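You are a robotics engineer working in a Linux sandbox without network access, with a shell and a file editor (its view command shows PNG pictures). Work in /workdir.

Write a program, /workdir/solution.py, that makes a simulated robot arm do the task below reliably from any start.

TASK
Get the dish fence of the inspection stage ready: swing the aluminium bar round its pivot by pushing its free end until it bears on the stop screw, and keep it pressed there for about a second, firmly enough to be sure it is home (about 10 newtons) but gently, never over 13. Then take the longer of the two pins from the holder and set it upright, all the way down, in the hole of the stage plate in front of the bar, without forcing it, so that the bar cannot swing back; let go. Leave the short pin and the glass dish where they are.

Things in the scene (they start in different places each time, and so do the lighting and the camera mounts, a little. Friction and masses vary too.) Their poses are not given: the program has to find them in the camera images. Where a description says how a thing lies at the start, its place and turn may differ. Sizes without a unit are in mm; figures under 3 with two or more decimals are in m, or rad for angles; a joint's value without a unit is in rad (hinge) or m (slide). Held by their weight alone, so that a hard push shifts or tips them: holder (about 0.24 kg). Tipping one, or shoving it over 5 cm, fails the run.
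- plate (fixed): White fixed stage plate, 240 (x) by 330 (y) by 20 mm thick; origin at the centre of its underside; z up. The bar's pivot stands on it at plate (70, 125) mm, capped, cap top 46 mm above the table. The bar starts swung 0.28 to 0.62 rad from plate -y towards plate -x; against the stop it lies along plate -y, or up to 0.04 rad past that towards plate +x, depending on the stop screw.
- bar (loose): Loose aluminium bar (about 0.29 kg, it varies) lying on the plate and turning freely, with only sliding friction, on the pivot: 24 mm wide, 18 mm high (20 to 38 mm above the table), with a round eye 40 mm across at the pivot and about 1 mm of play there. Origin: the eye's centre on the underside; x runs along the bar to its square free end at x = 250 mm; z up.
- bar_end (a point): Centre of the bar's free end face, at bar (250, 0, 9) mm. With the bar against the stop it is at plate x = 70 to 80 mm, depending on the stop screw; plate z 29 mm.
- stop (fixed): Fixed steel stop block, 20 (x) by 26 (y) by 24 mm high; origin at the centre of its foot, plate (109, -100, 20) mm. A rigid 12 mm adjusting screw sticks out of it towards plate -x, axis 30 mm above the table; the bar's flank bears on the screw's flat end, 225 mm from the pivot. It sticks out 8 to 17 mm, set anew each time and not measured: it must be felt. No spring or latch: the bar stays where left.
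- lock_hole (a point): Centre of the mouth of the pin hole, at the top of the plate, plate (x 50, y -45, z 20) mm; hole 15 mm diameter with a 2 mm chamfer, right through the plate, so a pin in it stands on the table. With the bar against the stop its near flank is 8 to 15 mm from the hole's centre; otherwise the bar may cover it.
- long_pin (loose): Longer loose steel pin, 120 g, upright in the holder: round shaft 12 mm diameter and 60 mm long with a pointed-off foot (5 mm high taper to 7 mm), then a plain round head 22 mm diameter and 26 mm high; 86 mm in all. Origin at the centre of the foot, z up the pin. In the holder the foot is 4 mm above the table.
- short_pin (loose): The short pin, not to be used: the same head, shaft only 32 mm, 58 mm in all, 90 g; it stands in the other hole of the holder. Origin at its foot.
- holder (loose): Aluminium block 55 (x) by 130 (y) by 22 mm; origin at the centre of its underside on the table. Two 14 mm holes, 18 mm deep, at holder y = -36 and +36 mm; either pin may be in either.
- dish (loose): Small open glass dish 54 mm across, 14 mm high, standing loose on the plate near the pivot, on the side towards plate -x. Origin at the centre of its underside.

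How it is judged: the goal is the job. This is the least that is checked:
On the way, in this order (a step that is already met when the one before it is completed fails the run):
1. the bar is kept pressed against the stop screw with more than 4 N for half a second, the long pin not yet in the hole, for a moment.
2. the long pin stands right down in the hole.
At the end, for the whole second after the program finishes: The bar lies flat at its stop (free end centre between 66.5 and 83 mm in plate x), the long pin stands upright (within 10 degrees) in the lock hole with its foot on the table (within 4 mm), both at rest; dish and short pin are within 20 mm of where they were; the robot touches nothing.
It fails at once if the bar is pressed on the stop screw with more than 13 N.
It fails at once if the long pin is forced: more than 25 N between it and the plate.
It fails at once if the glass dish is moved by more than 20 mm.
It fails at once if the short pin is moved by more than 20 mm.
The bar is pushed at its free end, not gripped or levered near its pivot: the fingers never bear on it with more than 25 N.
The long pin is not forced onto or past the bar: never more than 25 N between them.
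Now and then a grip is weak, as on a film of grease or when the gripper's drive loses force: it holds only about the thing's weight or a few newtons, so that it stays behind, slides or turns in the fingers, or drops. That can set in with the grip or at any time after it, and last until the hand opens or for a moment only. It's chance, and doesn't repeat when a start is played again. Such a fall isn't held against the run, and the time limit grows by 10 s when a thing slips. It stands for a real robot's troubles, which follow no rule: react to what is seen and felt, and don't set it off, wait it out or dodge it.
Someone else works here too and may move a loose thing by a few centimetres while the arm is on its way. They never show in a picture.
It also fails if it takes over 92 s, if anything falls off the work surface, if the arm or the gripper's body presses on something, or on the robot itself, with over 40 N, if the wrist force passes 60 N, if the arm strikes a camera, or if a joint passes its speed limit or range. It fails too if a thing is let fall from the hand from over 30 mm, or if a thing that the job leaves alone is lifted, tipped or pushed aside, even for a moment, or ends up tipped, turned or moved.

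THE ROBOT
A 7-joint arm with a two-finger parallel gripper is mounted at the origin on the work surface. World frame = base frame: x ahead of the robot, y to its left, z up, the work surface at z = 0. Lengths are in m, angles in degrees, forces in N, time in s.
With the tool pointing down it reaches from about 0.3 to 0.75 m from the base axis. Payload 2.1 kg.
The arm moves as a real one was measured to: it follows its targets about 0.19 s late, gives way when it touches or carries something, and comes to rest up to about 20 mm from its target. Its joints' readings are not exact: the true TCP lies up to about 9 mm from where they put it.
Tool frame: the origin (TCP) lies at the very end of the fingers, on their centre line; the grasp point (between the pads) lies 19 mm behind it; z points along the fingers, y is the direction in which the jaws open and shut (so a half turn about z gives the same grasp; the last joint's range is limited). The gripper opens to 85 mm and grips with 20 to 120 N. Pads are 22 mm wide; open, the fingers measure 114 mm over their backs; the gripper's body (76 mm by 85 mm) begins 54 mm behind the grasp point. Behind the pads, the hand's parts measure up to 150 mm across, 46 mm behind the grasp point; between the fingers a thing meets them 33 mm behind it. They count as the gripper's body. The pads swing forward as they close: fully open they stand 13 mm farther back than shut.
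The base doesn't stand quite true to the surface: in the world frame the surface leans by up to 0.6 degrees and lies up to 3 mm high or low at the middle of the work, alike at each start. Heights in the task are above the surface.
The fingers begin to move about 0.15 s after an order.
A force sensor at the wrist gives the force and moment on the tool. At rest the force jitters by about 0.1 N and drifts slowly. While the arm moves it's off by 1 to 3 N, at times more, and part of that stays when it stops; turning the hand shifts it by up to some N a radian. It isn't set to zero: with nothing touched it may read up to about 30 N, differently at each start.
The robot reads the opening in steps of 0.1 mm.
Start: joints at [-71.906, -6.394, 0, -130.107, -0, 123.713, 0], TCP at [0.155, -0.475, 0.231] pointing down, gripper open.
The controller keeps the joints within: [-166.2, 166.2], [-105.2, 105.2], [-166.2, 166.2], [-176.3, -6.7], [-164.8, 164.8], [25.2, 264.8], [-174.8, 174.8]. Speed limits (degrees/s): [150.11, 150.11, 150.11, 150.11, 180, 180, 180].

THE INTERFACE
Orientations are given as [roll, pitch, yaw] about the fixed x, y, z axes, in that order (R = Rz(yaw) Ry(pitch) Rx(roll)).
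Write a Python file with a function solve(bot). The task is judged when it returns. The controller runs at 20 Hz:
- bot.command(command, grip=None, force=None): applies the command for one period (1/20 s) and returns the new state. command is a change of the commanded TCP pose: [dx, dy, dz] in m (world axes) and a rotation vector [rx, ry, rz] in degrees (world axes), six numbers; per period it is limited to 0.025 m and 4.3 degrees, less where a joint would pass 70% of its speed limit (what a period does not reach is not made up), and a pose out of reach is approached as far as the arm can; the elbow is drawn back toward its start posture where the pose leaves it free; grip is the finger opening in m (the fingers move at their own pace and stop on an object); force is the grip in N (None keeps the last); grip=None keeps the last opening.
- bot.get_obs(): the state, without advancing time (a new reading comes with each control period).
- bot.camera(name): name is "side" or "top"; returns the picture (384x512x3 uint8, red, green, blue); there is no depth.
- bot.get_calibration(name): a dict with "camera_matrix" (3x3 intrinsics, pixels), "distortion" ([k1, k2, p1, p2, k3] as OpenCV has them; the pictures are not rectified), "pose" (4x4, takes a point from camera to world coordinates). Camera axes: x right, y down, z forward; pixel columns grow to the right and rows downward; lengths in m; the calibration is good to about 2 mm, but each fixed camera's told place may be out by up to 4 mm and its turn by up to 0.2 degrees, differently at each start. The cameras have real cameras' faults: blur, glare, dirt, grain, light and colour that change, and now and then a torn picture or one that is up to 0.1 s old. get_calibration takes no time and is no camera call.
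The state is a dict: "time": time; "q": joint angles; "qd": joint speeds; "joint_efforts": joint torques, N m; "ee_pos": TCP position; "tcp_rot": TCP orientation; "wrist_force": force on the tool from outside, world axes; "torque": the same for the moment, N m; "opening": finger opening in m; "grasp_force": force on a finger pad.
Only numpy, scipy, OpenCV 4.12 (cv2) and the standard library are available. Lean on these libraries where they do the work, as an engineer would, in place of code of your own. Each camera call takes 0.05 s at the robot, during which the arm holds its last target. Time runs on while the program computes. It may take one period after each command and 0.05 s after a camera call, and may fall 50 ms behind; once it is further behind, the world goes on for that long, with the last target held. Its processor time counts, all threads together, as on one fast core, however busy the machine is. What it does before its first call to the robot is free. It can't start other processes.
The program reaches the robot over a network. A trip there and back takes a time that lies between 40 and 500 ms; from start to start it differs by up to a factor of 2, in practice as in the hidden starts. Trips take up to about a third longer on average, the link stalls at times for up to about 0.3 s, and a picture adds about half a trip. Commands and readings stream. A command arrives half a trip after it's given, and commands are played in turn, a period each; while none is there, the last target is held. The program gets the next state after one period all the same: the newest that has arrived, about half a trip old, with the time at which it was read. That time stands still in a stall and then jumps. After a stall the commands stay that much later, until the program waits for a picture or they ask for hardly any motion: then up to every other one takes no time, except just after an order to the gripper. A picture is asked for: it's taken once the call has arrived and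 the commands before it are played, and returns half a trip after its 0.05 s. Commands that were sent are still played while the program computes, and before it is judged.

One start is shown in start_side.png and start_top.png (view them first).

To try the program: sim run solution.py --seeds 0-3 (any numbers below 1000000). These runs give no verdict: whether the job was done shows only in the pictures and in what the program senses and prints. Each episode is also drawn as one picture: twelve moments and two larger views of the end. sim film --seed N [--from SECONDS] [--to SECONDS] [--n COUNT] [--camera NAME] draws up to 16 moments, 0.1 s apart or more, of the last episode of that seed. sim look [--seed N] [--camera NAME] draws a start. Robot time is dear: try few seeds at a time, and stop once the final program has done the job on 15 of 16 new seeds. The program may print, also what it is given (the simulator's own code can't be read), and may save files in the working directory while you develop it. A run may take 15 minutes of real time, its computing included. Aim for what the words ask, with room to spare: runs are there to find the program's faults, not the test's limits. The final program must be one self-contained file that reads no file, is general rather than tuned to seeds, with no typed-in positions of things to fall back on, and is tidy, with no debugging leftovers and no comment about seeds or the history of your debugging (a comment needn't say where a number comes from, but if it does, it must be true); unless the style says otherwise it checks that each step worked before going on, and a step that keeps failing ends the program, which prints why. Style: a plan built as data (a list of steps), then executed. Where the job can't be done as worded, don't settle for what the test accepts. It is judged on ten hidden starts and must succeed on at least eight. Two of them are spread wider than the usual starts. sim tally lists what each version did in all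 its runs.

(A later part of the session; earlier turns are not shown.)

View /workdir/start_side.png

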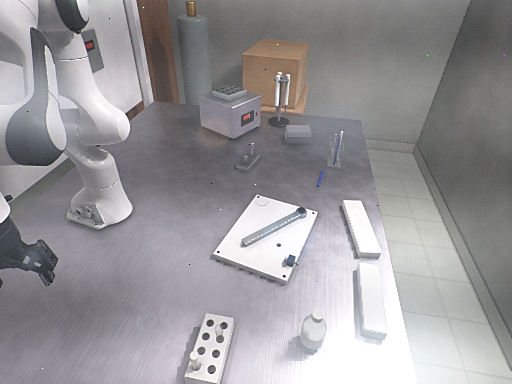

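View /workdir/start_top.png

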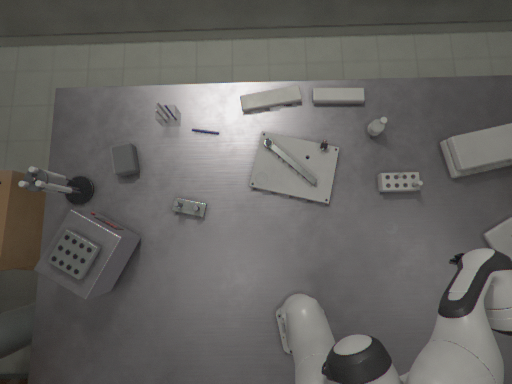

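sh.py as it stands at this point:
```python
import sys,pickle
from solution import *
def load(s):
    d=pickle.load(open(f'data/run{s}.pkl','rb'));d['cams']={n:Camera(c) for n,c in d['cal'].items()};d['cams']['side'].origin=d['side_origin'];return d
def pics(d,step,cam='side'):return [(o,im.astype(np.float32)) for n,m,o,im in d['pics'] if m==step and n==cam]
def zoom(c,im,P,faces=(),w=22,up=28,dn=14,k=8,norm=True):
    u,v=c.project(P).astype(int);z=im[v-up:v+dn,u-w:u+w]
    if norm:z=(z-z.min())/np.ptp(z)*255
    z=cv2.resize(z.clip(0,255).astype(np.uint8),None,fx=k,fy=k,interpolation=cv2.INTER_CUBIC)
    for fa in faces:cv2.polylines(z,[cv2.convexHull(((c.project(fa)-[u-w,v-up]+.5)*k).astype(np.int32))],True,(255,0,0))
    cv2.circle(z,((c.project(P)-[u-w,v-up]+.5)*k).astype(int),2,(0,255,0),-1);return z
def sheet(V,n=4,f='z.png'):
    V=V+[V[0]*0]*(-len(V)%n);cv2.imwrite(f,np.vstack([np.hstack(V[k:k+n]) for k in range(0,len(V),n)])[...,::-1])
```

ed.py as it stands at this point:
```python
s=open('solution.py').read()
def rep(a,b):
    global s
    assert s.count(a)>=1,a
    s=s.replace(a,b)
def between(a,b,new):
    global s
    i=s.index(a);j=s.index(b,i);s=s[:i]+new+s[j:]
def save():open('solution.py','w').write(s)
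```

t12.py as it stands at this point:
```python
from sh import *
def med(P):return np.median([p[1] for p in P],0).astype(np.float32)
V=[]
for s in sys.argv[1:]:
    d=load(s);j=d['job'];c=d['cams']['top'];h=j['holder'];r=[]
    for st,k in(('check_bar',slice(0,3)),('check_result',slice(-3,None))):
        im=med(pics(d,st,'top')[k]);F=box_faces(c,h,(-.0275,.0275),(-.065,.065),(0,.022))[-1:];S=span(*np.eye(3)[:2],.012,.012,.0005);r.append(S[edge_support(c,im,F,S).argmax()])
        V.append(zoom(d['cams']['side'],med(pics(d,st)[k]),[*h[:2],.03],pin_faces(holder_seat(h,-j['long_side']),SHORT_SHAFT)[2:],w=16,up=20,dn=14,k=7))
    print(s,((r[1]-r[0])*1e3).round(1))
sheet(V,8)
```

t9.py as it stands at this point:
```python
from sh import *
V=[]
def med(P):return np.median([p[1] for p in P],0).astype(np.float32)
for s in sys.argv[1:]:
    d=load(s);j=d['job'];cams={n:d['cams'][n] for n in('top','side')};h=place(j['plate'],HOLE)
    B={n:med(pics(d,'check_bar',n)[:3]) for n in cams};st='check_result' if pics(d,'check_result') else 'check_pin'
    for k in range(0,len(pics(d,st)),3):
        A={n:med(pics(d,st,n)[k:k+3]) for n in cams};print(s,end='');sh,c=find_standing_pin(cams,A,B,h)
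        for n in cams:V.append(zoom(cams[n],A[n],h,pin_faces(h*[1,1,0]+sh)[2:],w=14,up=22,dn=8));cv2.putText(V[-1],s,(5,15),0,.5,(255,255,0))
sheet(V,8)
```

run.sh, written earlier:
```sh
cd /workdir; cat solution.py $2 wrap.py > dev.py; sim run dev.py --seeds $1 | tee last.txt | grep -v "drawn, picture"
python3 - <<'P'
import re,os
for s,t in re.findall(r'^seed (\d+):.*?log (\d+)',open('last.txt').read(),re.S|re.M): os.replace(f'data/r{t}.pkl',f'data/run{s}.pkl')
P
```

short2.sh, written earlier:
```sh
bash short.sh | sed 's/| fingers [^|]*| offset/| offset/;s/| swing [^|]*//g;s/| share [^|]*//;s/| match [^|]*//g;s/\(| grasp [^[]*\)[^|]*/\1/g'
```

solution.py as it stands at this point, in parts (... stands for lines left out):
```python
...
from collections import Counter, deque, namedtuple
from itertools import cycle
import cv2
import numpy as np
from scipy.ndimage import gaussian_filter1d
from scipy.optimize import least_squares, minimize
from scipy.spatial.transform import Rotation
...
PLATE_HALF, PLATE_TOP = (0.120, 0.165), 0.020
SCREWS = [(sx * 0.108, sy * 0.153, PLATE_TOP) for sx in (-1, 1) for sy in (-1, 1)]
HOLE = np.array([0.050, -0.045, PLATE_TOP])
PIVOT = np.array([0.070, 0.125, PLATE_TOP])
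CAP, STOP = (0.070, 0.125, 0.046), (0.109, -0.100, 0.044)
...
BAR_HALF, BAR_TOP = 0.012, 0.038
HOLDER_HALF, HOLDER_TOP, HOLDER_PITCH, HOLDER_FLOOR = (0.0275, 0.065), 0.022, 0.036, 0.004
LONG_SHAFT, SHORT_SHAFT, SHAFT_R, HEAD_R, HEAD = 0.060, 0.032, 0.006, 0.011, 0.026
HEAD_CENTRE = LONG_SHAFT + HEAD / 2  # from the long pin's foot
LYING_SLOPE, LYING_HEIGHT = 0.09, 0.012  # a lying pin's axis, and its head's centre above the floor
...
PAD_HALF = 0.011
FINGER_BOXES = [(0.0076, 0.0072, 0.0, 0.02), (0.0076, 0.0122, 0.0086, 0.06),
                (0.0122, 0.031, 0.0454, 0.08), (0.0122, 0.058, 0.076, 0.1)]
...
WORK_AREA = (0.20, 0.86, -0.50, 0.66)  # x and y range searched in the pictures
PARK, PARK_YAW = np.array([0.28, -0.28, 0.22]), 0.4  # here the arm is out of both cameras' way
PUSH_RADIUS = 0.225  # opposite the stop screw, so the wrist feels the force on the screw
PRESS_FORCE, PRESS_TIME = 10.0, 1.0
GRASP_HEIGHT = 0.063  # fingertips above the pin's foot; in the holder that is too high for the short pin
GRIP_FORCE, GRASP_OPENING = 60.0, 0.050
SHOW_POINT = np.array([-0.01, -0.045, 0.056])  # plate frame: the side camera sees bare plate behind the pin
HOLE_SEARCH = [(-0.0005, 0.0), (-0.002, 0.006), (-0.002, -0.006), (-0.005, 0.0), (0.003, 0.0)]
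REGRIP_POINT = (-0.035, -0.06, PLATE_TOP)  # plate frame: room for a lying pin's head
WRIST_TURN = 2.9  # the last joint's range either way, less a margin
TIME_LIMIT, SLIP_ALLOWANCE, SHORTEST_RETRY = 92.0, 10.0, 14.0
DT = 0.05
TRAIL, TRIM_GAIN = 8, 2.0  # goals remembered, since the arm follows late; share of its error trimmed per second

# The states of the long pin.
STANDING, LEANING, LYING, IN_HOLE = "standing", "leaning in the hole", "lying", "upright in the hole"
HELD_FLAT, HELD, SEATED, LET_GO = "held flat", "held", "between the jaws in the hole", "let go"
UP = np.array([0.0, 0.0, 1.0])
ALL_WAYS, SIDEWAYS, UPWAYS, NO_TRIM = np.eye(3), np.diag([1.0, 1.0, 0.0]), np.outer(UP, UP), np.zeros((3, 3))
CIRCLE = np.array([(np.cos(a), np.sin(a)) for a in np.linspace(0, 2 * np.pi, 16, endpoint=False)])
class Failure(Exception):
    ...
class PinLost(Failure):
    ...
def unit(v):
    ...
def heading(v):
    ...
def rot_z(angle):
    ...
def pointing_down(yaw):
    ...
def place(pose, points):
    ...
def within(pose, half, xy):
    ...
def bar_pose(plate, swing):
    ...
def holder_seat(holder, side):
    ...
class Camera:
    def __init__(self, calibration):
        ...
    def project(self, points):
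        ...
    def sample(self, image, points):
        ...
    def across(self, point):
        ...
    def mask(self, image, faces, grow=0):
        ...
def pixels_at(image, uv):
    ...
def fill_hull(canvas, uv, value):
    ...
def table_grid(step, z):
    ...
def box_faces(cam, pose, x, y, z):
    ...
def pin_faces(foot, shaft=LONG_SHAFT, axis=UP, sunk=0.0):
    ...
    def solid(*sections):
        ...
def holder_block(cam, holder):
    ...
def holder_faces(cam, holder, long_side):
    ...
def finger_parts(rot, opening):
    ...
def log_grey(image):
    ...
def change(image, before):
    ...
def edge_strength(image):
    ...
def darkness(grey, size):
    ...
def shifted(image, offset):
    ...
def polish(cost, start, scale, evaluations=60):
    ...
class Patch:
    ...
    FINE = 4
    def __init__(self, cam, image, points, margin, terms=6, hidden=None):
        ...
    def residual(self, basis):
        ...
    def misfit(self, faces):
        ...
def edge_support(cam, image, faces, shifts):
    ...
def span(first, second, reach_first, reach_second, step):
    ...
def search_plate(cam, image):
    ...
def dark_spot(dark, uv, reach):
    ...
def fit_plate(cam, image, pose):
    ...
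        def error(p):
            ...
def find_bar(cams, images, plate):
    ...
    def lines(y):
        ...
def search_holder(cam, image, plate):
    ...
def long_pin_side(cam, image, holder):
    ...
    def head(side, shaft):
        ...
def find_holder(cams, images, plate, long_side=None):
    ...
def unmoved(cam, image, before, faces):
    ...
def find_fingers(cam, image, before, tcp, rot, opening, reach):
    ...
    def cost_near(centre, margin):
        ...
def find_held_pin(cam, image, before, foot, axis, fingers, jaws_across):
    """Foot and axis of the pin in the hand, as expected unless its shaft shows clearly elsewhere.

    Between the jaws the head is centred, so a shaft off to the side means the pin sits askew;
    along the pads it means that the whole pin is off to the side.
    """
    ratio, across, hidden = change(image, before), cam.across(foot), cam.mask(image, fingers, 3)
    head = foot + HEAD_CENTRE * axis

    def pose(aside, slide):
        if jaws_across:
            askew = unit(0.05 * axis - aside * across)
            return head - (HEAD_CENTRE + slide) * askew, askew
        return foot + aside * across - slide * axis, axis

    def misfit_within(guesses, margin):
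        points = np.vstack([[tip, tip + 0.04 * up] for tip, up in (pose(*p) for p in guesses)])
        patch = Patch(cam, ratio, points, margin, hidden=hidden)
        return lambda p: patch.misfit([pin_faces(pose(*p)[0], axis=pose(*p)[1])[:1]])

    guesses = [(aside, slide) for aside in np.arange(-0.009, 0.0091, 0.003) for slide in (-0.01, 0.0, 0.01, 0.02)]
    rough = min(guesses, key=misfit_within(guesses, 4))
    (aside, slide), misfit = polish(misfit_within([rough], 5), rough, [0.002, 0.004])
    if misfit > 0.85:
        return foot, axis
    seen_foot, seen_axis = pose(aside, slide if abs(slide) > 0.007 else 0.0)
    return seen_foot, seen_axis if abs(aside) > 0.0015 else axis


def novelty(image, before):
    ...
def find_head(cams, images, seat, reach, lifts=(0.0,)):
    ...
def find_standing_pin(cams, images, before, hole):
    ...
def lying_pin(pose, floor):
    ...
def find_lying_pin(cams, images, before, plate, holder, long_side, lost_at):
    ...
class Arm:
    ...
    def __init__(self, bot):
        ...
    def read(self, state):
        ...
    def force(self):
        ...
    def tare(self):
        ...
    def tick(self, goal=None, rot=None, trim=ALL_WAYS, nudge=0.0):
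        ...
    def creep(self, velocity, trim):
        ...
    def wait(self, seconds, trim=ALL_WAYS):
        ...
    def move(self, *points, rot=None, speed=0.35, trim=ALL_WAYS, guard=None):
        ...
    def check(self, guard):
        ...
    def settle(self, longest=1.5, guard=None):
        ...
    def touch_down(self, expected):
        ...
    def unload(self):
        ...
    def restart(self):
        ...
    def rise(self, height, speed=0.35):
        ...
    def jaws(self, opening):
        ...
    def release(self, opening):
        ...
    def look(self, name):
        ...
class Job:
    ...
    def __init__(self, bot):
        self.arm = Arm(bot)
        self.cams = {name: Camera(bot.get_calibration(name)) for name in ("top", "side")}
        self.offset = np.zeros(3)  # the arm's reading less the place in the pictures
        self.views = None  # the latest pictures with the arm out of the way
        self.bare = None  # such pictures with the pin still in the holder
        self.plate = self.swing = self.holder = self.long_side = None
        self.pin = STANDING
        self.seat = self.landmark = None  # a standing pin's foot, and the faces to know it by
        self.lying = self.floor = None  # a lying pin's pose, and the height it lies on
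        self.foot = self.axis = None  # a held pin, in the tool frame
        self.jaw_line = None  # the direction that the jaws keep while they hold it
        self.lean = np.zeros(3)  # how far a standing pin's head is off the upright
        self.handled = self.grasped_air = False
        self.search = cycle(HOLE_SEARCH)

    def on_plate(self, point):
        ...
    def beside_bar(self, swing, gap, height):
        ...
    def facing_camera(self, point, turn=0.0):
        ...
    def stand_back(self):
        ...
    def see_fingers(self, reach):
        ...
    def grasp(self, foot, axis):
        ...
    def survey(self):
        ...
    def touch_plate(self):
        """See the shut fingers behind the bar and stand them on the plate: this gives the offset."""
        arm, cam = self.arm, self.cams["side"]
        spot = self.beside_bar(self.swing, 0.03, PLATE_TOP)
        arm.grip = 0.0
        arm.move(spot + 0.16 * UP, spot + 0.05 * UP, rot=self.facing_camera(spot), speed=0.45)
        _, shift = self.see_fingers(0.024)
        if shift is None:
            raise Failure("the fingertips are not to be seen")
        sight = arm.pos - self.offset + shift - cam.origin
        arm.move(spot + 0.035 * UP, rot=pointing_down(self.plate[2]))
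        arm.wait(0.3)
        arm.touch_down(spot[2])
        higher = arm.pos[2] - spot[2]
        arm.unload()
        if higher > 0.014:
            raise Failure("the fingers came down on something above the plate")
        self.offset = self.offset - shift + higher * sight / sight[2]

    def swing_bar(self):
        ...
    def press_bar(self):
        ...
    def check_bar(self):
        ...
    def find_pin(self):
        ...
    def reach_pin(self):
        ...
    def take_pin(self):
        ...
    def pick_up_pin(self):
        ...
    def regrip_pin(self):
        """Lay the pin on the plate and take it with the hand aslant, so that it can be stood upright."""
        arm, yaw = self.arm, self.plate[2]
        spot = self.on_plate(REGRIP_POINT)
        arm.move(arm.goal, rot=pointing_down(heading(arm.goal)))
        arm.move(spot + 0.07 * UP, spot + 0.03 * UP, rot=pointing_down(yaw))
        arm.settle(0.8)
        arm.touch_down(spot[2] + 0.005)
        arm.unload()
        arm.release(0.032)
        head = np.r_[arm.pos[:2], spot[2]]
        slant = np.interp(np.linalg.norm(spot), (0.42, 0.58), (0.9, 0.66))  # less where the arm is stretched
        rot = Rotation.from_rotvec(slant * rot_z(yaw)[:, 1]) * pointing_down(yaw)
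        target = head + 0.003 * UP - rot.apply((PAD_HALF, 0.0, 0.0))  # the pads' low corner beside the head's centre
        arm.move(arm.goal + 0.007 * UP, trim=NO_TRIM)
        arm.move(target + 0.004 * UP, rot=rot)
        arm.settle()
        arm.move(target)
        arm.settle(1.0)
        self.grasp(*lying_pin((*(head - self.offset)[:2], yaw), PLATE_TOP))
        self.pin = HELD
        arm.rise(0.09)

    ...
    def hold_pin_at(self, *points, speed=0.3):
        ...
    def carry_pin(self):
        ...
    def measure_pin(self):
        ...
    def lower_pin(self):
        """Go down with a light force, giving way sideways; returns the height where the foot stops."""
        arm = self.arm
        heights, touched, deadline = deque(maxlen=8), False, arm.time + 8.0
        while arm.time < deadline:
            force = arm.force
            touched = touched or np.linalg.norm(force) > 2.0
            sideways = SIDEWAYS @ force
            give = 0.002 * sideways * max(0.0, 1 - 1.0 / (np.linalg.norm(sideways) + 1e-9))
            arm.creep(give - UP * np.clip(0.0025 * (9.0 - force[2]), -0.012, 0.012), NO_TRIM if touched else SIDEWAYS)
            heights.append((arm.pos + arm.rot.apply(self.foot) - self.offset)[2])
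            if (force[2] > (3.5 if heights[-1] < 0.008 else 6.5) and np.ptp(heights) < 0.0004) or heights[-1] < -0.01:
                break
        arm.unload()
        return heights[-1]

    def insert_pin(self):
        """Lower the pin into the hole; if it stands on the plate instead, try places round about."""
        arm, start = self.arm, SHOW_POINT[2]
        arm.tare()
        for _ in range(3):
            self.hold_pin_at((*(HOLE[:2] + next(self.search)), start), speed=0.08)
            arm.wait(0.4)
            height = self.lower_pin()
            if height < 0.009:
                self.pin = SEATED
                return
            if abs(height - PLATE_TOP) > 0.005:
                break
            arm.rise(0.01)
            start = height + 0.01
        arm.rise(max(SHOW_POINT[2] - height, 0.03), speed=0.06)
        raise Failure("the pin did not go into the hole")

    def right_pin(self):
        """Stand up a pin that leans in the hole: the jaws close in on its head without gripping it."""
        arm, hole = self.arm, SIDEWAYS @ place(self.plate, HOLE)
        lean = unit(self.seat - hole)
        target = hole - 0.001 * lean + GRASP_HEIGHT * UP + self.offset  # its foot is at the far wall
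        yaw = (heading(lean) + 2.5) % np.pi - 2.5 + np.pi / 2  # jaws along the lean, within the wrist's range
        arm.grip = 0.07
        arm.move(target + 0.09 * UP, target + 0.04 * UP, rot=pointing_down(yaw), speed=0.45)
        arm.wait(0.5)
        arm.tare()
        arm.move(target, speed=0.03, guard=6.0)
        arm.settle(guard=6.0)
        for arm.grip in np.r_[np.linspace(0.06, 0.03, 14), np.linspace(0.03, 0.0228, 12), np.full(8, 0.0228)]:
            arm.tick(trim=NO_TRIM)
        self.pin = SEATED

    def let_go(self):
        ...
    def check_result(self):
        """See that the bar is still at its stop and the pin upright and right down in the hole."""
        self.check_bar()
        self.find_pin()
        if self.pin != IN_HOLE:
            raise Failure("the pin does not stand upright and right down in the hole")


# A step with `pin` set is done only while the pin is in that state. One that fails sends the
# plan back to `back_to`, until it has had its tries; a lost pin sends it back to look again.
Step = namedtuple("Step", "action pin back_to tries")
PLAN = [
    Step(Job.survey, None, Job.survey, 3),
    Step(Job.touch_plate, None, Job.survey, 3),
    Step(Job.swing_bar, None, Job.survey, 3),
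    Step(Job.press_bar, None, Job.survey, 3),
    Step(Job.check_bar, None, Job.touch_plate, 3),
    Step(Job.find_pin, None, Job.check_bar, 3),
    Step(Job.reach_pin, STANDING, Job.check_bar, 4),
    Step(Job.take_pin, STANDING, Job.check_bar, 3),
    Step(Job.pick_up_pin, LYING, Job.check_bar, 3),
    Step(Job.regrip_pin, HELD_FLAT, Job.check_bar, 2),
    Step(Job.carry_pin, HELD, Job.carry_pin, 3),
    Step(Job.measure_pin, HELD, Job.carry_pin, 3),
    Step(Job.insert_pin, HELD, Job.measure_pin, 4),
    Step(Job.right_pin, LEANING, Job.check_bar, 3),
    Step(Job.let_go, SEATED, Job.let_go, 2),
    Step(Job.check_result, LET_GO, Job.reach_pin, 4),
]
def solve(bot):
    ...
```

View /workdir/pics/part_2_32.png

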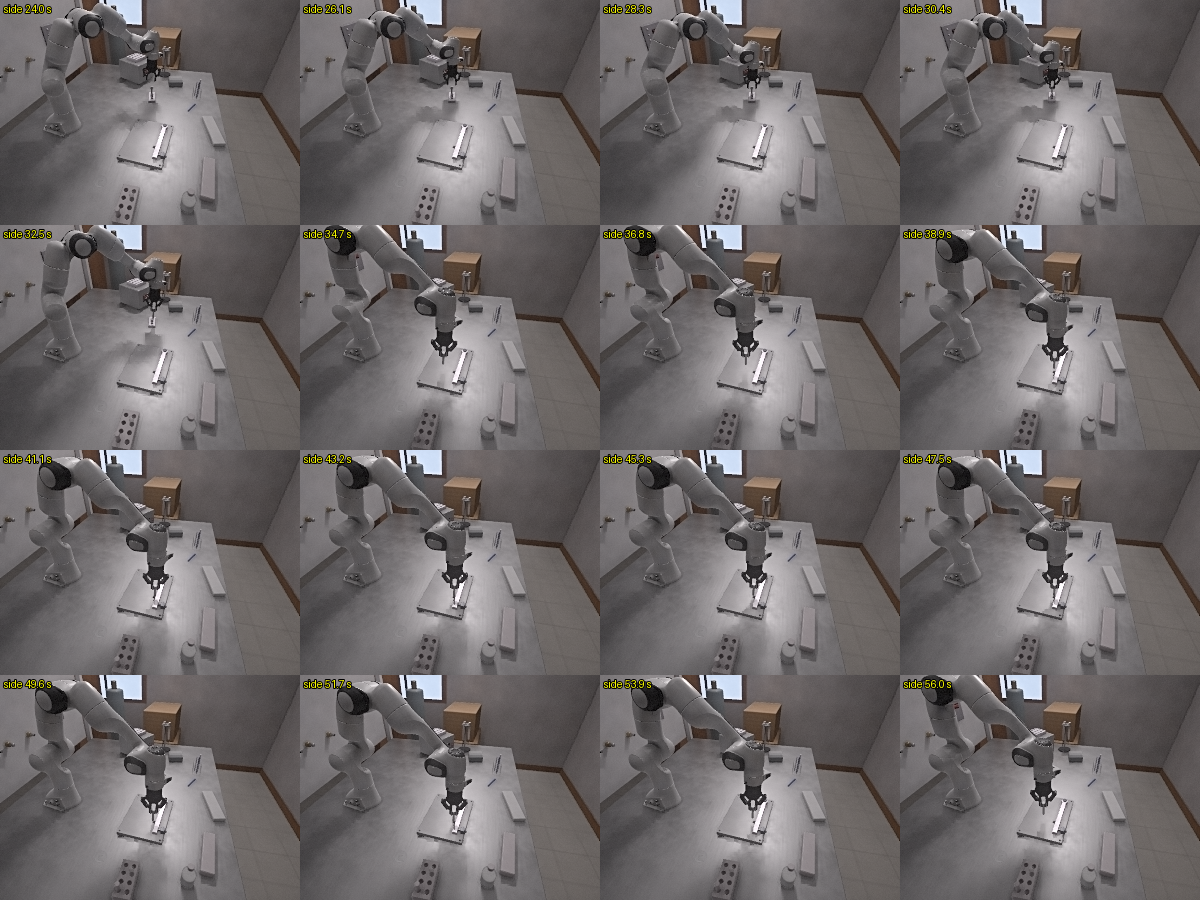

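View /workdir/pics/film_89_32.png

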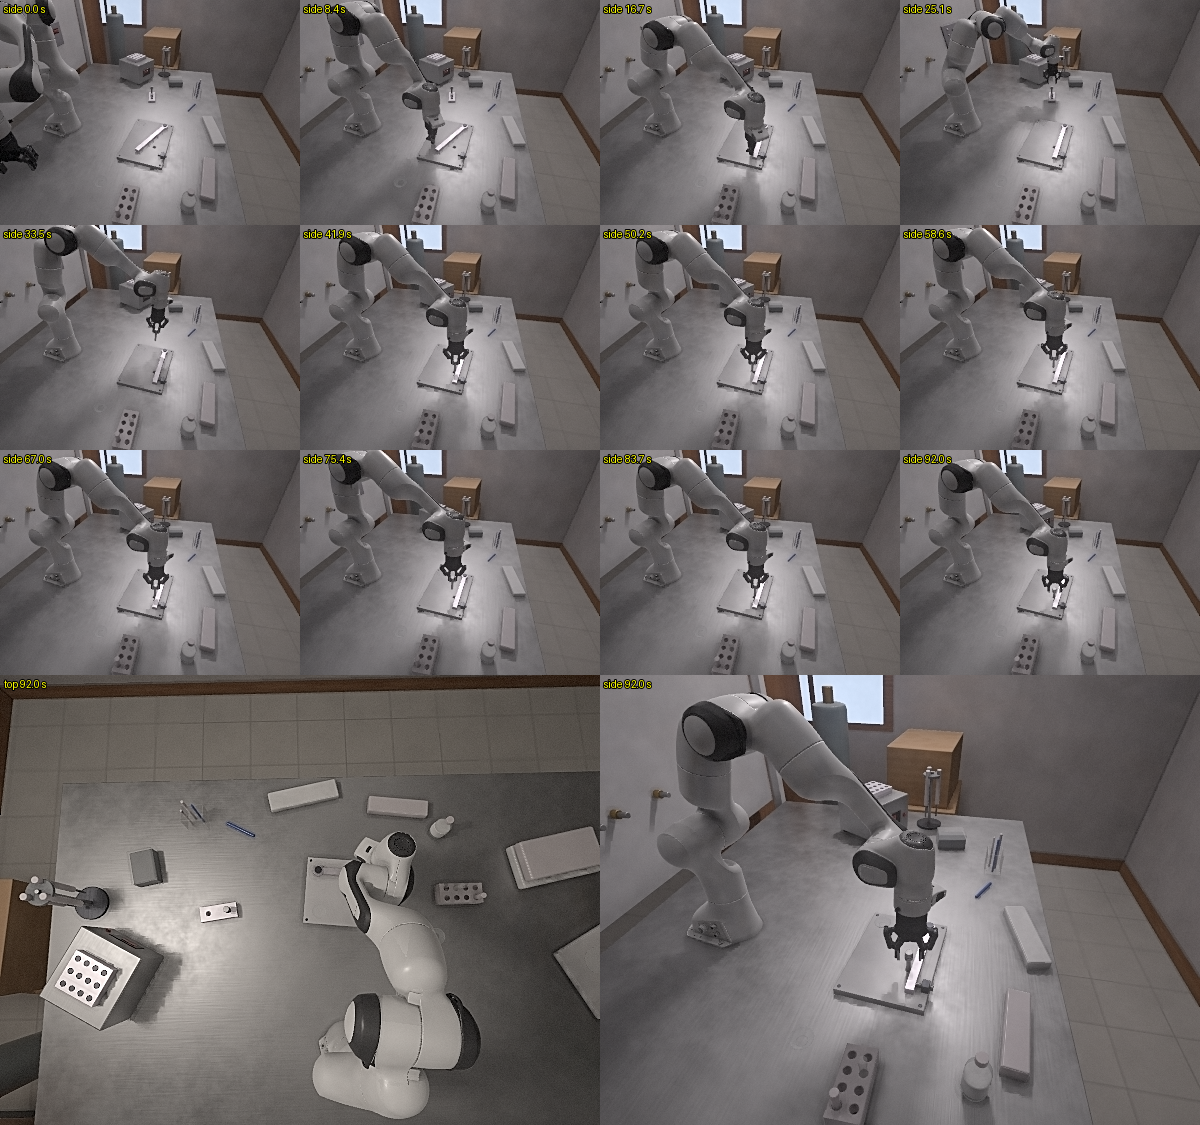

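```bash
cd /workdir && cat > dbg.py <<'P'

def _tr(name,fmt=lambda r:r):
    f=globals()[name]
    def g(*a,**k):
        r=f(*a,**k);_b.print('      ',name,*[np.round(x,4) for x in (r if isinstance(r,tuple) else (r,))]);return r
    globals()[name]=g
for _n_ in('find_fingers','fit_plate','find_holder'):_tr(_n_)
_lp=Job.lower_pin
def _l(j):
    h=_lp(j);a=j.arm;_b.print('       down',(1e3*rot_z(-j.plate[2])@(a.pos+a.rot.apply(j.foot)-j.on_plate(HOLE))).round(1),a.force.round(1),'offset',(j.offset*1e3).round(1),'foot',(j.foot*1e3).round(1),j.axis.round(3));return h
Job.lower_pin=_l
_tk=Arm.tick
def _t(a,*x,**k):
    if a.time>_STOP: raise SystemExit
    _tk(a,*x,**k)
Arm.tick=_t;_STOP=89
P
(cat dbg.py; echo "_STOP=56") > x11.py; bash run.sh 32 x11.py >/dev/null; cat last.txt
```

```text
seed 32: stopped at 56.06 s: the program stopped with an error, or used up its computing time (56.06 s, 0.73 s of it while the program computed)
  peaks (forces smoothed over 0.04 s; joint_speed as a share of its limit): {'wrist_N': 11.27, 'joint_speed': 0.38}
  printed:
      0.0 s  survey
           fit_plate [ 0.512  -0.033  -0.0979] 5
           fit_plate [ 0.5129 -0.0312 -0.1008] 5
      0.9 s  touch_plate
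           find_fingers [-0.0023  0.008   0.    ] 0.199
      8.1 s  swing_bar
     12.2 s  press_bar
             held the bar on the stop with 9.8 N for 1.0 s
     16.8 s  check_bar
     19.6 s  find_pin
           find_holder [0.4517 0.4422 0.1767] 1
     19.6 s  reach_pin
           find_fingers [-0.0058  0.0067  0.    ] 0.3571
     28.4 s  take_pin
     31.6 s  carry_pin
     34.8 s  measure_pin
           find_fingers [0.0021 0.0016 0.    ] 0.5275
     36.3 s  insert_pin
           down [ 3.8 -0.5  1.9] [0.  0.1 2.8] offset [  1.4 -13.1   4.6] foot [-1.3 -0.1 62.9] [ 0.002  0.002 -1.   ]
           down [-3.2  6.   2.1] [-0.6  0.2  2.9] offset [  1.4 -13.1   4.6] foot [-1.3 -0.1 62.9] [ 0.002  0.002 -1.   ]
           down [  0.6  -5.9 -17.8] [-0.6  0.1  2.9] offset [  1.4 -13.1   4.6] foot [-1.3 -0.1 62.9] [ 0.002  0.002 -1.   ]
     53.8 s  let_go
    log 32671565
seed 32 drawn, picture: /workdir/pics/film_90_32.png
1 run
```

```bash
cd /workdir && cat > t16.py <<'P'
from sh import *
def med(P):return np.median([p[1] for p in P],0).astype(np.float32)
V=[]
for s in sys.argv[1:]:
    d=load(s);j=d['job'];c=d['cams']['side']
    for st in('touch_plate','reach_pin','measure_pin'):
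        P=pics(d,st)[-3:];o=P[-1][0];tcp=np.array(o['ee_pos'])-j['offset'];R=Rotation.from_euler('xyz',o['tcp_rot'],degrees=True)
        print(st,tcp,o['tcp_rot'])
        V.append(zoom(c,med(P),tcp,[p+tcp for p in finger_parts(R,o['opening'])[:4]],w=24,up=24,dn=30))
    L=d['L'];t=dict(d['marks'])
    for r in L[(L[:,0]>t['swing_bar']-3.5)&(L[:,0]<t['swing_bar']+.3)][::3]: print(r[0].round(2),(r[4:7]*1e3).round(1),r[7:10].round(1))
    for r in L[(L[:,0]>t['insert_pin'])][::6]: print(r[0].round(2),(1e3*rot_z(-j['plate'][2])@(r[4:7]-j['offset']-place(j['plate'],HOLE))).round(1),r[7:10].round(1))
sheet(V,3)
P
python3 t16.py 32
```

View /workdir/z.png

```text
touch_plate [ 0.43538363 -0.07085361  0.06232361] [-179.45535345    0.25672957   16.9768054 ]
reach_pin [0.4505179  0.48169037 0.10459446] [-1.79821106e+02  3.69115436e-02  9.91623785e+01]
measure_pin [ 0.50133906 -0.07548466  0.1185417 ] [-1.79656970e+02  9.04625343e-02  9.93186988e+01]
4.68 [437.2 -86.5  67.1] [ 2.8 -1.8  4.8]
4.82 [438.  -88.   66.5] [ 3.3 -2.5  4.9]
4.97 [438.4 -87.2  63.1] [ 2.7 -2.   4. ]
5.12 [437.9 -86.7  59.7] [ 2.5 -2.   4.4]
5.28 [437.5 -87.7  58.8] [ 2.7 -2.3  4.6]
5.42 [437.9 -88.3  58.3] [ 2.9 -2.   5. ]
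5.58 [438.6 -87.9  55.8] [ 2.7 -2.1  4.4]
5.72 [438.8 -87.1  51.8] [ 2.9 -2.1  4.7]
5.88 [438.8 -86.5  47.5] [ 2.9 -2.1  4.5]
6.02 [438.7 -86.1  43.6] [ 2.7 -1.4  4.4]
6.18 [438.7 -85.9  39.9] [ 2.8 -2.3  4.9]
6.32 [438.5 -85.9  36.3] [ 2.9 -1.7  4.7]
6.48 [438.2 -85.9  33.4] [ 2.6 -2.1  4.6]
6.62 [438.  -86.   31.7] [ 2.8 -2.2  4.9]
6.78 [438.1 -86.1  30.5] [ 2.9 -2.   4.6]
6.92 [438.1 -86.2  29.2] [ 2.8 -2.1  4.9]
7.08 [438.1 -86.2  27.8] [ 2.8 -1.9  4.6]
7.22 [438.  -86.2  26.2] [ 3.  -2.   4.7]
7.38 [437.9 -86.2  24.7] [ 0.7 -2.  12.2]
7.52 [437.9 -86.3  24.6] [-0.2 -1.4 11.8]
7.68 [437.9 -86.2  24.6] [-0.5 -1.3 13. ]
7.82 [437.9 -86.2  24.7] [-0.2 -1.3 11.6]
7.98 [437.9 -86.3  24.7] [ 1.5 -1.8  8.7]
8.12 [437.8 -86.2  24.7] [ 2.8 -2.   6.7]
8.28 [437.8 -86.2  24.7] [ 3.4 -2.   5.7]
36.33 [-56.3   1.9  98.6] [ 3.  -1.9  3.6]
36.62 [-55.6   2.3  98.5] [ 3.1 -1.8  3.8]
36.92 [-50.1   3.4 101.5] [ 2.6 -1.8  3.1]
37.22 [-26.9   2.5 104.6] [ 2.8 -1.9  3.7]
37.52 [-8.2  0.8 97.9] [ 3.2 -1.5  3.6]
37.83 [-4.7  0.7 94.9] [ 3.  -1.8  3.8]
38.12 [-2.2  1.2 96.9] [ 2.9 -2.   3.5]
38.42 [-1.   1.6 92.7] [ 3.  -1.7  3.5]
38.72 [-1.1  1.8 89. ] [ 3.  -1.9  3.7]
39.02 [-2.1  2.  86. ] [ 2.8 -1.9  3.5]
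39.33 [-3.3  2.2 83. ] [ 3.  -2.   3.5]
39.62 [-3.8  2.3 80.1] [ 3.  -1.9  3.6]
39.92 [-1.3  2.1 76.7] [ 2.8 -1.9  3.8]
40.22 [ 0.7  1.6 73.1] [ 3.  -1.9  3.6]
40.52 [ 1.8  0.9 69.9] [ 3.  -1.7  3.5]
40.83 [ 2.4  0.5 66.7] [ 2.9 -1.8  3.4]
41.12 [ 2.7  0.4 64.8] [ 2.7 -1.9  6.2]
41.42 [ 2.9  0.3 64.5] [ 1.8 -1.7  9.1]
41.72 [ 3.2  0.3 64.4] [ 1.3 -1.8 10.8]
42.02 [ 3.3  0.3 64.4] [ 1.4 -1.7 11.4]
42.32 [ 3.4  0.3 64.6] [ 1.8 -1.5  8.9]
42.62 [ 3.2  0.5 64.8] [ 3.  -1.7  6.1]
42.92 [ 1.9  0.6 65. ] [ 3.6 -1.8  4.1]
43.22 [-2.   0.7 70.3] [ 2.7 -1.5  3.4]
43.52 [-2.1  5.1 76.3] [ 3.1 -1.5  3.6]
43.82 [-3.   7.4 75.9] [ 3.1 -1.8  3.4]
44.12 [-4.   7.4 75.5] [ 3.2 -1.8  3.3]
44.42 [-5.1  7.3 75. ] [ 3.1 -1.9  3.6]
44.72 [-6.5  7.4 71.5] [ 3.2 -2.2  3.4]
45.02 [-8.3  7.4 67.4] [ 3.2 -2.   3.5]
45.32 [-7.5  7.3 65.1] [ 3.  -1.9  3.9]
45.62 [-4.2  7.1 65. ] [ 2.3 -1.7  6.8]
45.92 [-3.4  7.1 64.9] [ 2.1 -1.7  8.7]
46.22 [-3.3  7.1 64.8] [ 1.7 -1.7 10.5]
46.52 [-3.3  7.1 64.8] [ 1.6 -1.6 11. ]
46.82 [-3.3  7.  64.8] [ 1.5 -1.7 10.2]
47.12 [-3.2  7.1 64.9] [ 1.8 -1.7  9.1]
47.42 [-3.2  7.1 64.9] [ 2.2 -1.7  6.9]
47.72 [-3.1  7.1 65. ] [ 2.9 -1.6  4.8]
48.02 [-2.2  7.  67.9] [ 3.1 -1.6  3.2]
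48.32 [-1.6  5.3 78.6] [ 2.6 -1.5  3.7]
48.62 [-3.2 -4.3 78.6] [ 3.1 -1.9  3.5]
48.92 [-4.8 -4.4 77.3] [ 3.1 -1.9  3.9]
49.22 [-5.8 -4.4 76.6] [ 2.9 -1.9  3.8]
49.52 [-6.7 -4.4 74.7] [ 3.  -1.5  3.8]
49.82 [-8.4 -4.4 70.7] [ 2.8 -1.8  3.4]
50.12 [-9.9 -4.7 67.2] [ 2.9 -2.   3.5]
50.42 [-7.5 -5.2 65.1] [ 3.  -1.9  3.7]
50.72 [-3.7 -5.4 64.9] [ 2.6 -1.7  7.4]
51.02 [-2.8 -5.5 64.5] [ 1.8 -1.6  9.1]
51.32 [-0.6 -4.9 59.9] [ 4.3 -1.1  4.7]
51.62 [-0.2 -4.4 50.6] [ 4.3 -1.7  3.7]
51.92 [-0.1 -4.4 48.1] [ 4.2 -1.7  3.9]
52.22 [ 0.1 -4.4 45.1] [ 3.  -1.5  5.2]
52.52 [ 0.1 -4.6 45. ] [ 2.6 -1.6  7.4]
52.82 [ 0.1 -4.7 45. ] [ 2.3 -1.5  8.7]
53.12 [ 0.2 -4.7 45. ] [ 2.2 -1.6  8.5]
53.42 [ 0.2 -4.7 45.1] [ 2.  -1.5  8. ]
53.72 [ 0.2 -4.6 45.1] [ 2.2 -1.6  6.9]
54.02 [ 0.3 -4.6 45.1] [ 2.4 -1.7  5.7]
54.32 [ 0.2 -4.7 45.1] [ 3.1 -1.9  3.7]
54.62 [ 0.3 -4.7 45.1] [ 2.9 -1.9  4.9]
54.92 [ 0.2 -4.9 45.1] [ 2.8 -2.1  4.7]
55.22 [ 0.2 -4.9 45.1] [ 2.8 -2.   4.6]
55.52 [ 0.2 -4.9 45.1] [ 2.9 -2.1  4.8]
55.82 [ 0.2 -4.9 45.1] [ 3.  -2.2  4.5]
```

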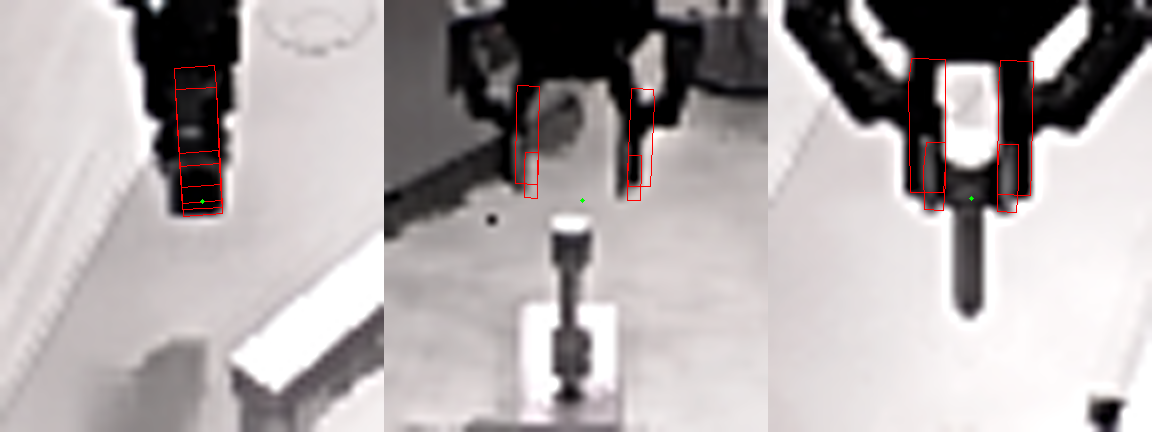

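```bash
cd /workdir && cat > t17.py <<'P'
from sh import *
import solution as S
def med(P):return np.median([p[1] for p in P],0).astype(np.float32)
rec=[];_p=S.polish
def pol(*a,**k):
    r=_p(*a,**k);rec.append(r);return r
S.polish=pol
rows=[]
for s in sys.argv[1:]:
    d=load(s);j=d['job'];c=d['cams']['side'];L=d['L'];M=d['marks']
    t=lambda n:[b for a,b in M if a==n][0]
    P=pics(d,'measure_pin')[:3];o=P[-1][0];tcp=np.array(o['ee_pos'])-j['offset'];R=Rotation.from_euler('xyz',o['tcp_rot'],degrees=True)
    B=med(pics(d,'check_bar')[3:6] if s=='29' else pics(d,'check_bar')[:3]);F=[p+tcp for p in finger_parts(R,o['opening'])]
    foot=tcp+R.apply(j['foot'])
    S.find_held_pin(c,med(P),B,foot,R.apply(j['axis']),F,True);(aside,slide),mis=rec[-1]
    sh,m2=S.find_fingers(c,med(P),B,tcp,R,o['opening'],.008)
    def at(T):
        r=L[np.searchsorted(L[:,0],T)];Rr=Rotation.from_euler('xyz',r[13:16],degrees=True)
        return 1e3*rot_z(-j['plate'][2])@(r[4:7]+Rr.apply(j['foot'])-j['offset']-place(j['plate'],HOLE))
    e=at(t('let_go'))+[0,0,20]
    K=L[(L[:,0]>t('insert_pin')+1.5)&(L[:,0]<t('let_go'))];E=np.array([at(x) for x in K[:,0]]);first=E[np.argmax(E[:,2]<4)]
    sight=rot_z(-j['plate'][2])@(foot-c.origin);k=sight[1]/-sight[2]
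    print(s,'in hole',e.round(1),'first',first[:2].round(1),'slide %.1f aside %.1f mis %.2f'%(slide*1e3,aside*1e3,mis),'fing',(sh*1e3).round(1)[:2],'k %.2f'%k,'dur %.1f'%(t('let_go')-t('insert_pin')))
    rows.append([e[1],slide*1e3,e[2],sh[1]*1e3,e[0],first[0]])
A=np.array(rows);print(A.mean(0),A.std(0))
for cols in([1],[1,2],[3],[1,3]):
    X=np.c_[np.ones(len(A)),A[:,cols]];b=np.linalg.lstsq(X,A[:,0],rcond=None)[0];print(cols,b.round(2),(A[:,0]-X@b).std().round(2),abs(A[:,0]-X@b).max().round(1))
P
python3 t17.py 5 7 11 13 14 15 16 21 22 23 24 25 27 28 29 30 31 32
```

```text
5 in hole [-0.2 -1.7  1.7] first [-2.1 -0.5] slide -3.8 aside 0.0 mis 0.37 fing [ 0.5 -3.7] k 1.10 dur 8.4
7 in hole [ 0.2 -1.6  1.7] first [-0.4 -0.1] slide -2.9 aside 0.1 mis 0.35 fing [ 0.9 -0.4] k 1.12 dur 8.4
11 in hole [0.9 0.4 1.8] first [-0.1  0.8] slide -0.6 aside -0.0 mis 0.79 fing [ 0.3 -1.1] k 0.80 dur 8.1
13 in hole [-0.2 -1.1  1.8] first [0.9 0.1] slide -1.4 aside -0.1 mis 0.34 fing [ 0.2 -1.7] k 1.09 dur 8.4
14 in hole [ 0.1 -0.4  1.6] first [-1.9  0.1] slide -3.0 aside -0.0 mis 0.46 fing [ 0.1 -0.2] k 1.04 dur 7.9
15 in hole [ 0.5 -1.1  2.1] first [-0.1  0.9] slide -1.8 aside -0.6 mis 0.66 fing [-0.4  1.8] k 0.85 dur 8.0
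16 in hole [ 0.2 -1.4  2.6] first [-0.5 -0. ] slide -1.6 aside -1.5 mis 0.52 fing [-0.   0.1] k 0.83 dur 8.4
21 in hole [ 0.8  0.3 -1.9] first [ 1.8 -0.1] slide -0.1 aside -0.0 mis 0.30 fing [-0.   0.2] k 0.82 dur 8.3
22 in hole [-0.3 -1.7  2.7] first [-0.6 -0.1] slide -1.7 aside -0.0 mis 0.29 fing [-0.2  0.7] k 0.80 dur 8.1
23 in hole [ 0.3 -1.   2.3] first [2.6 0.9] slide -1.9 aside -0.6 mis 0.30 fing [-0.1  0. ] k 0.82 dur 7.8
24 in hole [1.5 0.4 1.5] first [2.8 0.2] slide -0.0 aside -0.1 mis 0.34 fing [ 0.3 -0.7] k 1.07 dur 8.0
25 in hole [ 0.5 -1.9  2. ] first [-0.9  0.7] slide -3.4 aside 0.2 mis 0.31 fing [-0.5  1.3] k 0.87 dur 8.2
27 in hole [ 1.1 -0.4  2.6] first [-0.6 -0.1] slide 0.9 aside -0.2 mis 0.36 fing [ 0.  -0.1] k 0.81 dur 8.1
28 in hole [ 0.3 -1.3  2.2] first [2.7 0.1] slide -0.4 aside -0.0 mis 0.35 fing [-0.1  0. ] k 0.89 dur 8.1
29 in hole [ 0.6 -2.   2.6] first [ 2.8 -0.8] slide -2.4 aside -0.4 mis 0.32 fing [-0.1  0.2] k 0.82 dur 8.3
30 in hole [ 0.7 -1.   2.2] first [-0.5 -0. ] slide 1.7 aside -0.3 mis 0.62 fing [-0.3  0.9] k 0.85 dur 8.2
31 in hole [-0.1 -0.9  2.3] first [ 1.7 -0.5] slide -40.1 aside 3.5 mis 1.00 fing [ 0.1 -0.9] k 0.91 dur 8.1
32 in hole [ 0.6 -5.9  2.2] first [ 2.6 -0.4] slide -5.4 aside -0.5 mis 0.22 fing [-0.9  1.1] k 0.94 dur 17.6
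[-1.23081471 -3.77758265  1.89258451 -0.13775727  0.40538061  0.56278481] [1.34546824 8.97646473 0.99387446 1.20841048 0.46001794 1.62253402]
[1] [-1.19  0.01] 1.34 4.6
[1, 2] [-0.36  0.   -0.45] 1.27 4.5
[3] [-1.27 -0.28] 1.3 4.3
[1, 3] [-1.21  0.02 -0.3 ] 1.29 4.3
```

```bash
cd /workdir && cat > c2.py <<'P'
from ed import *
rep('''    seen_foot, seen_axis = pose(aside, slide if abs(slide) > 0.007 else 0.0)
''','''    seen_foot, seen_axis = pose(aside, slide)
    if -0.01 < slide < 0.007:  # so little is more likely an error along the line of sight than a slip
        sight = foot - cam.origin
        seen_foot = pose(aside, 0.0)[0] + 0.7 * slide * SIDEWAYS @ sight / sight[2]
''')
between('HOLE_SEARCH =','REGRIP_POINT','''HOLE_AIMS = (-0.0005, -0.005, 0.003)  # plate x from the hole's centre, try by try
HOLE_SWEEP = 0.01  # how far either way the hole is felt for, along plate y
''')
rep('self.search = cycle(HOLE_SEARCH)','self.aims = cycle(HOLE_AIMS)')
rep('''                break
        arm.unload()
        return heights[-1]
''','''                break
        return heights[-1]

    def feel_for_hole(self):
        """Slide the foot lightly over the plate, along the bar; returns whether it dipped."""
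        arm, (across, along, _) = self.arm, rot_z(self.plate[2]).T
        start, deadline = arm.pos, arm.time + 7.0
        for way in (-along, along):
            while (arm.pos - start) @ way < HOLE_SWEEP and -arm.force @ way < 4.0 and arm.time < deadline:
                arm.creep(0.009 * way - 0.0025 * (7.0 - arm.force[2]) * UP, np.outer(across, across))
                if arm.pos[2] < start[2] - 0.001:
                    return True
        return False
''')
between('    def insert_pin','    def right_pin','''    def insert_pin(self):
        """Lower the pin into the hole, feeling for it if the foot lands on the plate instead."""
        arm = self.arm
        arm.tare()
        self.hold_pin_at((HOLE[0] + next(self.aims), HOLE[1], SHOW_POINT[2]), speed=0.08)
        arm.wait(0.4)
        height = self.lower_pin()
        if -0.004 < height - PLATE_TOP < 0.011 and self.feel_for_hole():
            height = self.lower_pin()
        arm.unload()
        if height > PLATE_TOP / 2:
            arm.rise(max(SHOW_POINT[2] - height, 0.03), speed=0.06)
            raise Failure("the pin did not go into the hole")
        self.pin = SEATED

''')
import ed
ed.s=ed.s[:ed.s.index('# A step with `pin`')]+'''# A step with `pin` set is done only while the pin is in that state, and none is begun without the
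# `seconds` left that it takes. One that fails sends the plan back to `back_to`, until it has had
# its `tries`; a lost pin sends it back to check_bar, which takes new pictures.
Step = namedtuple("Step", "action pin seconds back_to tries")
PLAN = [
    Step(Job.survey, None, 4, Job.survey, 3),
    Step(Job.touch_plate, None, 8, Job.survey, 3),
    Step(Job.swing_bar, None, 5, Job.survey, 3),
    Step(Job.press_bar, None, 6, Job.survey, 3),
    Step(Job.check_bar, None, 4, Job.touch_plate, 3),
    Step(Job.find_pin, None, 1, Job.check_bar, 3),
    Step(Job.reach_pin, STANDING, 9, Job.check_bar, 4),
    Step(Job.take_pin, STANDING, 4, Job.check_bar, 3),
    Step(Job.pick_up_pin, LYING, 12, Job.check_bar, 3),
    Step(Job.regrip_pin, HELD_FLAT, 16, Job.check_bar, 2),
    Step(Job.carry_pin, HELD, 4, Job.carry_pin, 3),
    Step(Job.measure_pin, HELD, 3, Job.carry_pin, 3),
    Step(Job.insert_pin, HELD, 10, Job.measure_pin, 4),
    Step(Job.right_pin, LEANING, 8, Job.check_bar, 3),
    Step(Job.let_go, SEATED, 3, Job.let_go, 2),
    Step(Job.check_result, LET_GO, 6, Job.reach_pin, 4),
]


def solve(bot):
    job, failures, index, limit = Job(bot), Counter(), 0, TIME_LIMIT
    actions = [step.action for step in PLAN]
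    while index < len(PLAN):
        step, index = PLAN[index], index + 1
        if step.pin not in (None, job.pin):
            continue
        name = step.action.__name__
        if job.arm.time + step.seconds > limit:
            print(f"Giving up after {job.arm.time:.0f} s: no time is left for {name}; the pin is {job.pin}.")
            return
        print(f"{job.arm.time:5.1f} s  {name}")
        try:
            step.action(job)
        except Failure as failure:
            print(f"         failed: {failure}")
            lost = isinstance(failure, PinLost)
            failures[name] += 1
            limit += SLIP_ALLOWANCE * lost
            if failures[name] >= step.tries or job.arm.time > limit - SHORTEST_RETRY:
                print(f"Giving up at {name}, try {failures[name]}, after {job.arm.time:.0f} s: {failure}.")
                return
            index = actions.index(Job.check_bar if lost else step.back_to)
    print("Done: the bar is at its stop and the long pin stands in the lock hole.")
'''
save()
P
python3 c2.py
cat dbg.py > x12.py; cat >> x12.py <<'P'
_mp=Job.measure_pin
def measure_pin(job):
    _mp(job)
    if not hasattr(job,'dn'):
        job.dn=1;e={0:-.010,1:.010}[int(job.plate[0]*1e3)%2];print('FORCED',e)
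        job.offset=job.offset+e*rot_z(job.plate[2])[:,1]
PLAN[:]=[s._replace(action=measure_pin if s.action is _mp else s.action,back_to=measure_pin if s.back_to is _mp else s.back_to) for s in PLAN]
P
bash run.sh 32 dbg.py | bash short2.sh | sed 's/| fi[nt][^|]*//g';  bash run.sh 33-35 x12.py | bash short2.sh| sed 's/| fi[nt][^|]*//g'; python3 t12.py 32 33 34 35; python3 t9.py 29 30 31 32 33 34 35
```

View /workdir/z.png

```text


seed 32: ran (51.62 s) |  {'wrist_N': 11.29, 'joint_speed': 0.38} | held the bar on the stop with 9.9 N for 1.0 s | 16.9 s check_bar | 19.6 s reach_pin | 36.3 s insert_pin | down [ 0.5 -0.1 -17.9] [-0.9 -0. 4.3] offset [ 1.6 -12.9 4.7] foot [ 3.2 -0. 63. ] [ 0.002 0.002 -1. ] | 47.3 s check_result | Done | 1 run

seed 33: ran (56.68 s) |  {'wrist_N': 11.17, 'joint_speed': 0.37} | held the bar on the stop with 10.2 N for 1.0 s | 19.0 s check_bar | 22.4 s reach_pin | FORCED 0.01 | 38.7 s insert_pin | down [3.2 0.4 1.6] [-1.5 -0.2 7. ] offset [2.6 3.8 4.2] foot [ 1.1 -0. 63.1] [ 0.001 0.002 -1. ] | down [ -1.5 -13. -18.3] [2. 0.5 4. ] offset [2.6 3.8 4.2] foot [ 1.1 -0. 63.1] [ 0.001 0.002 -1. ] | 52.0 s check_result | Done

seed 34: ran (82.05 s) |  {'wrist_N': 11.5, 'joint_speed': 0.35} | held the bar on the stop with 9.9 N for 1.0 s | 17.0 s check_bar | 19.9 s reach_pin | FORCED -0.01 | 35.0 s insert_pin | down [1.6 0.3 1.4] [-1.3 0.2 7.3] offset [ 4.4 -14.2 4.2] foot [ 0.3 0.7 62.8] [-0.005 -0.034 -0.999] | down [ -1.7 10.4 -18.6] [ 1.6 -0.8 5.1] offset [ 4.4 -14.2 4.2] foot [ 0.3 0.7 62.8] [-0.005 -0.034 -0.999] | 51.9 s check_result | failed: the pin does not stand upright and right down in the hole | 55.1 s right_pin | 64.6 s check_result | failed: the pin does not stand upright and right down in the hole | 67.6 s right_pin | 77.8 s check_result | failed: the pin does not stand upright and right down in the hole | Giving up at check_result, try 3, after 81 s: the pin does not stand upright and right down in the hole. | log 31371713

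seed 35: ran (52.64 s) |  {'wrist_N': 11.31, 'joint_speed': 0.39} | held the bar on the stop with 10.1 N for 1.0 s | 16.5 s check_bar | 19.7 s reach_pin | FORCED 0.01 | 35.1 s insert_pin | down [ 3.1 -0.8 4.3] [-1.9 0.2 7. ] offset [-1.5 -3.4 4.6] foot [-3.7 -1. 62.9] [ 0.002 0.002 -1. ] | down [ -2. -12.8 -15.5] [0.6 0.7 3.7] offset [-1.5 -3.4 4.6] foot [-3.7 -1. 62.9] [ 0.002 0.002 -1. ] | 48.2 s check_result | Done | 3 run32 [0.5 2.  0. ]
33 [1.5 2.  0. ]
34 [1.5 1.  0. ]
35 [1.5 1.  0. ]
293031323334343435
```

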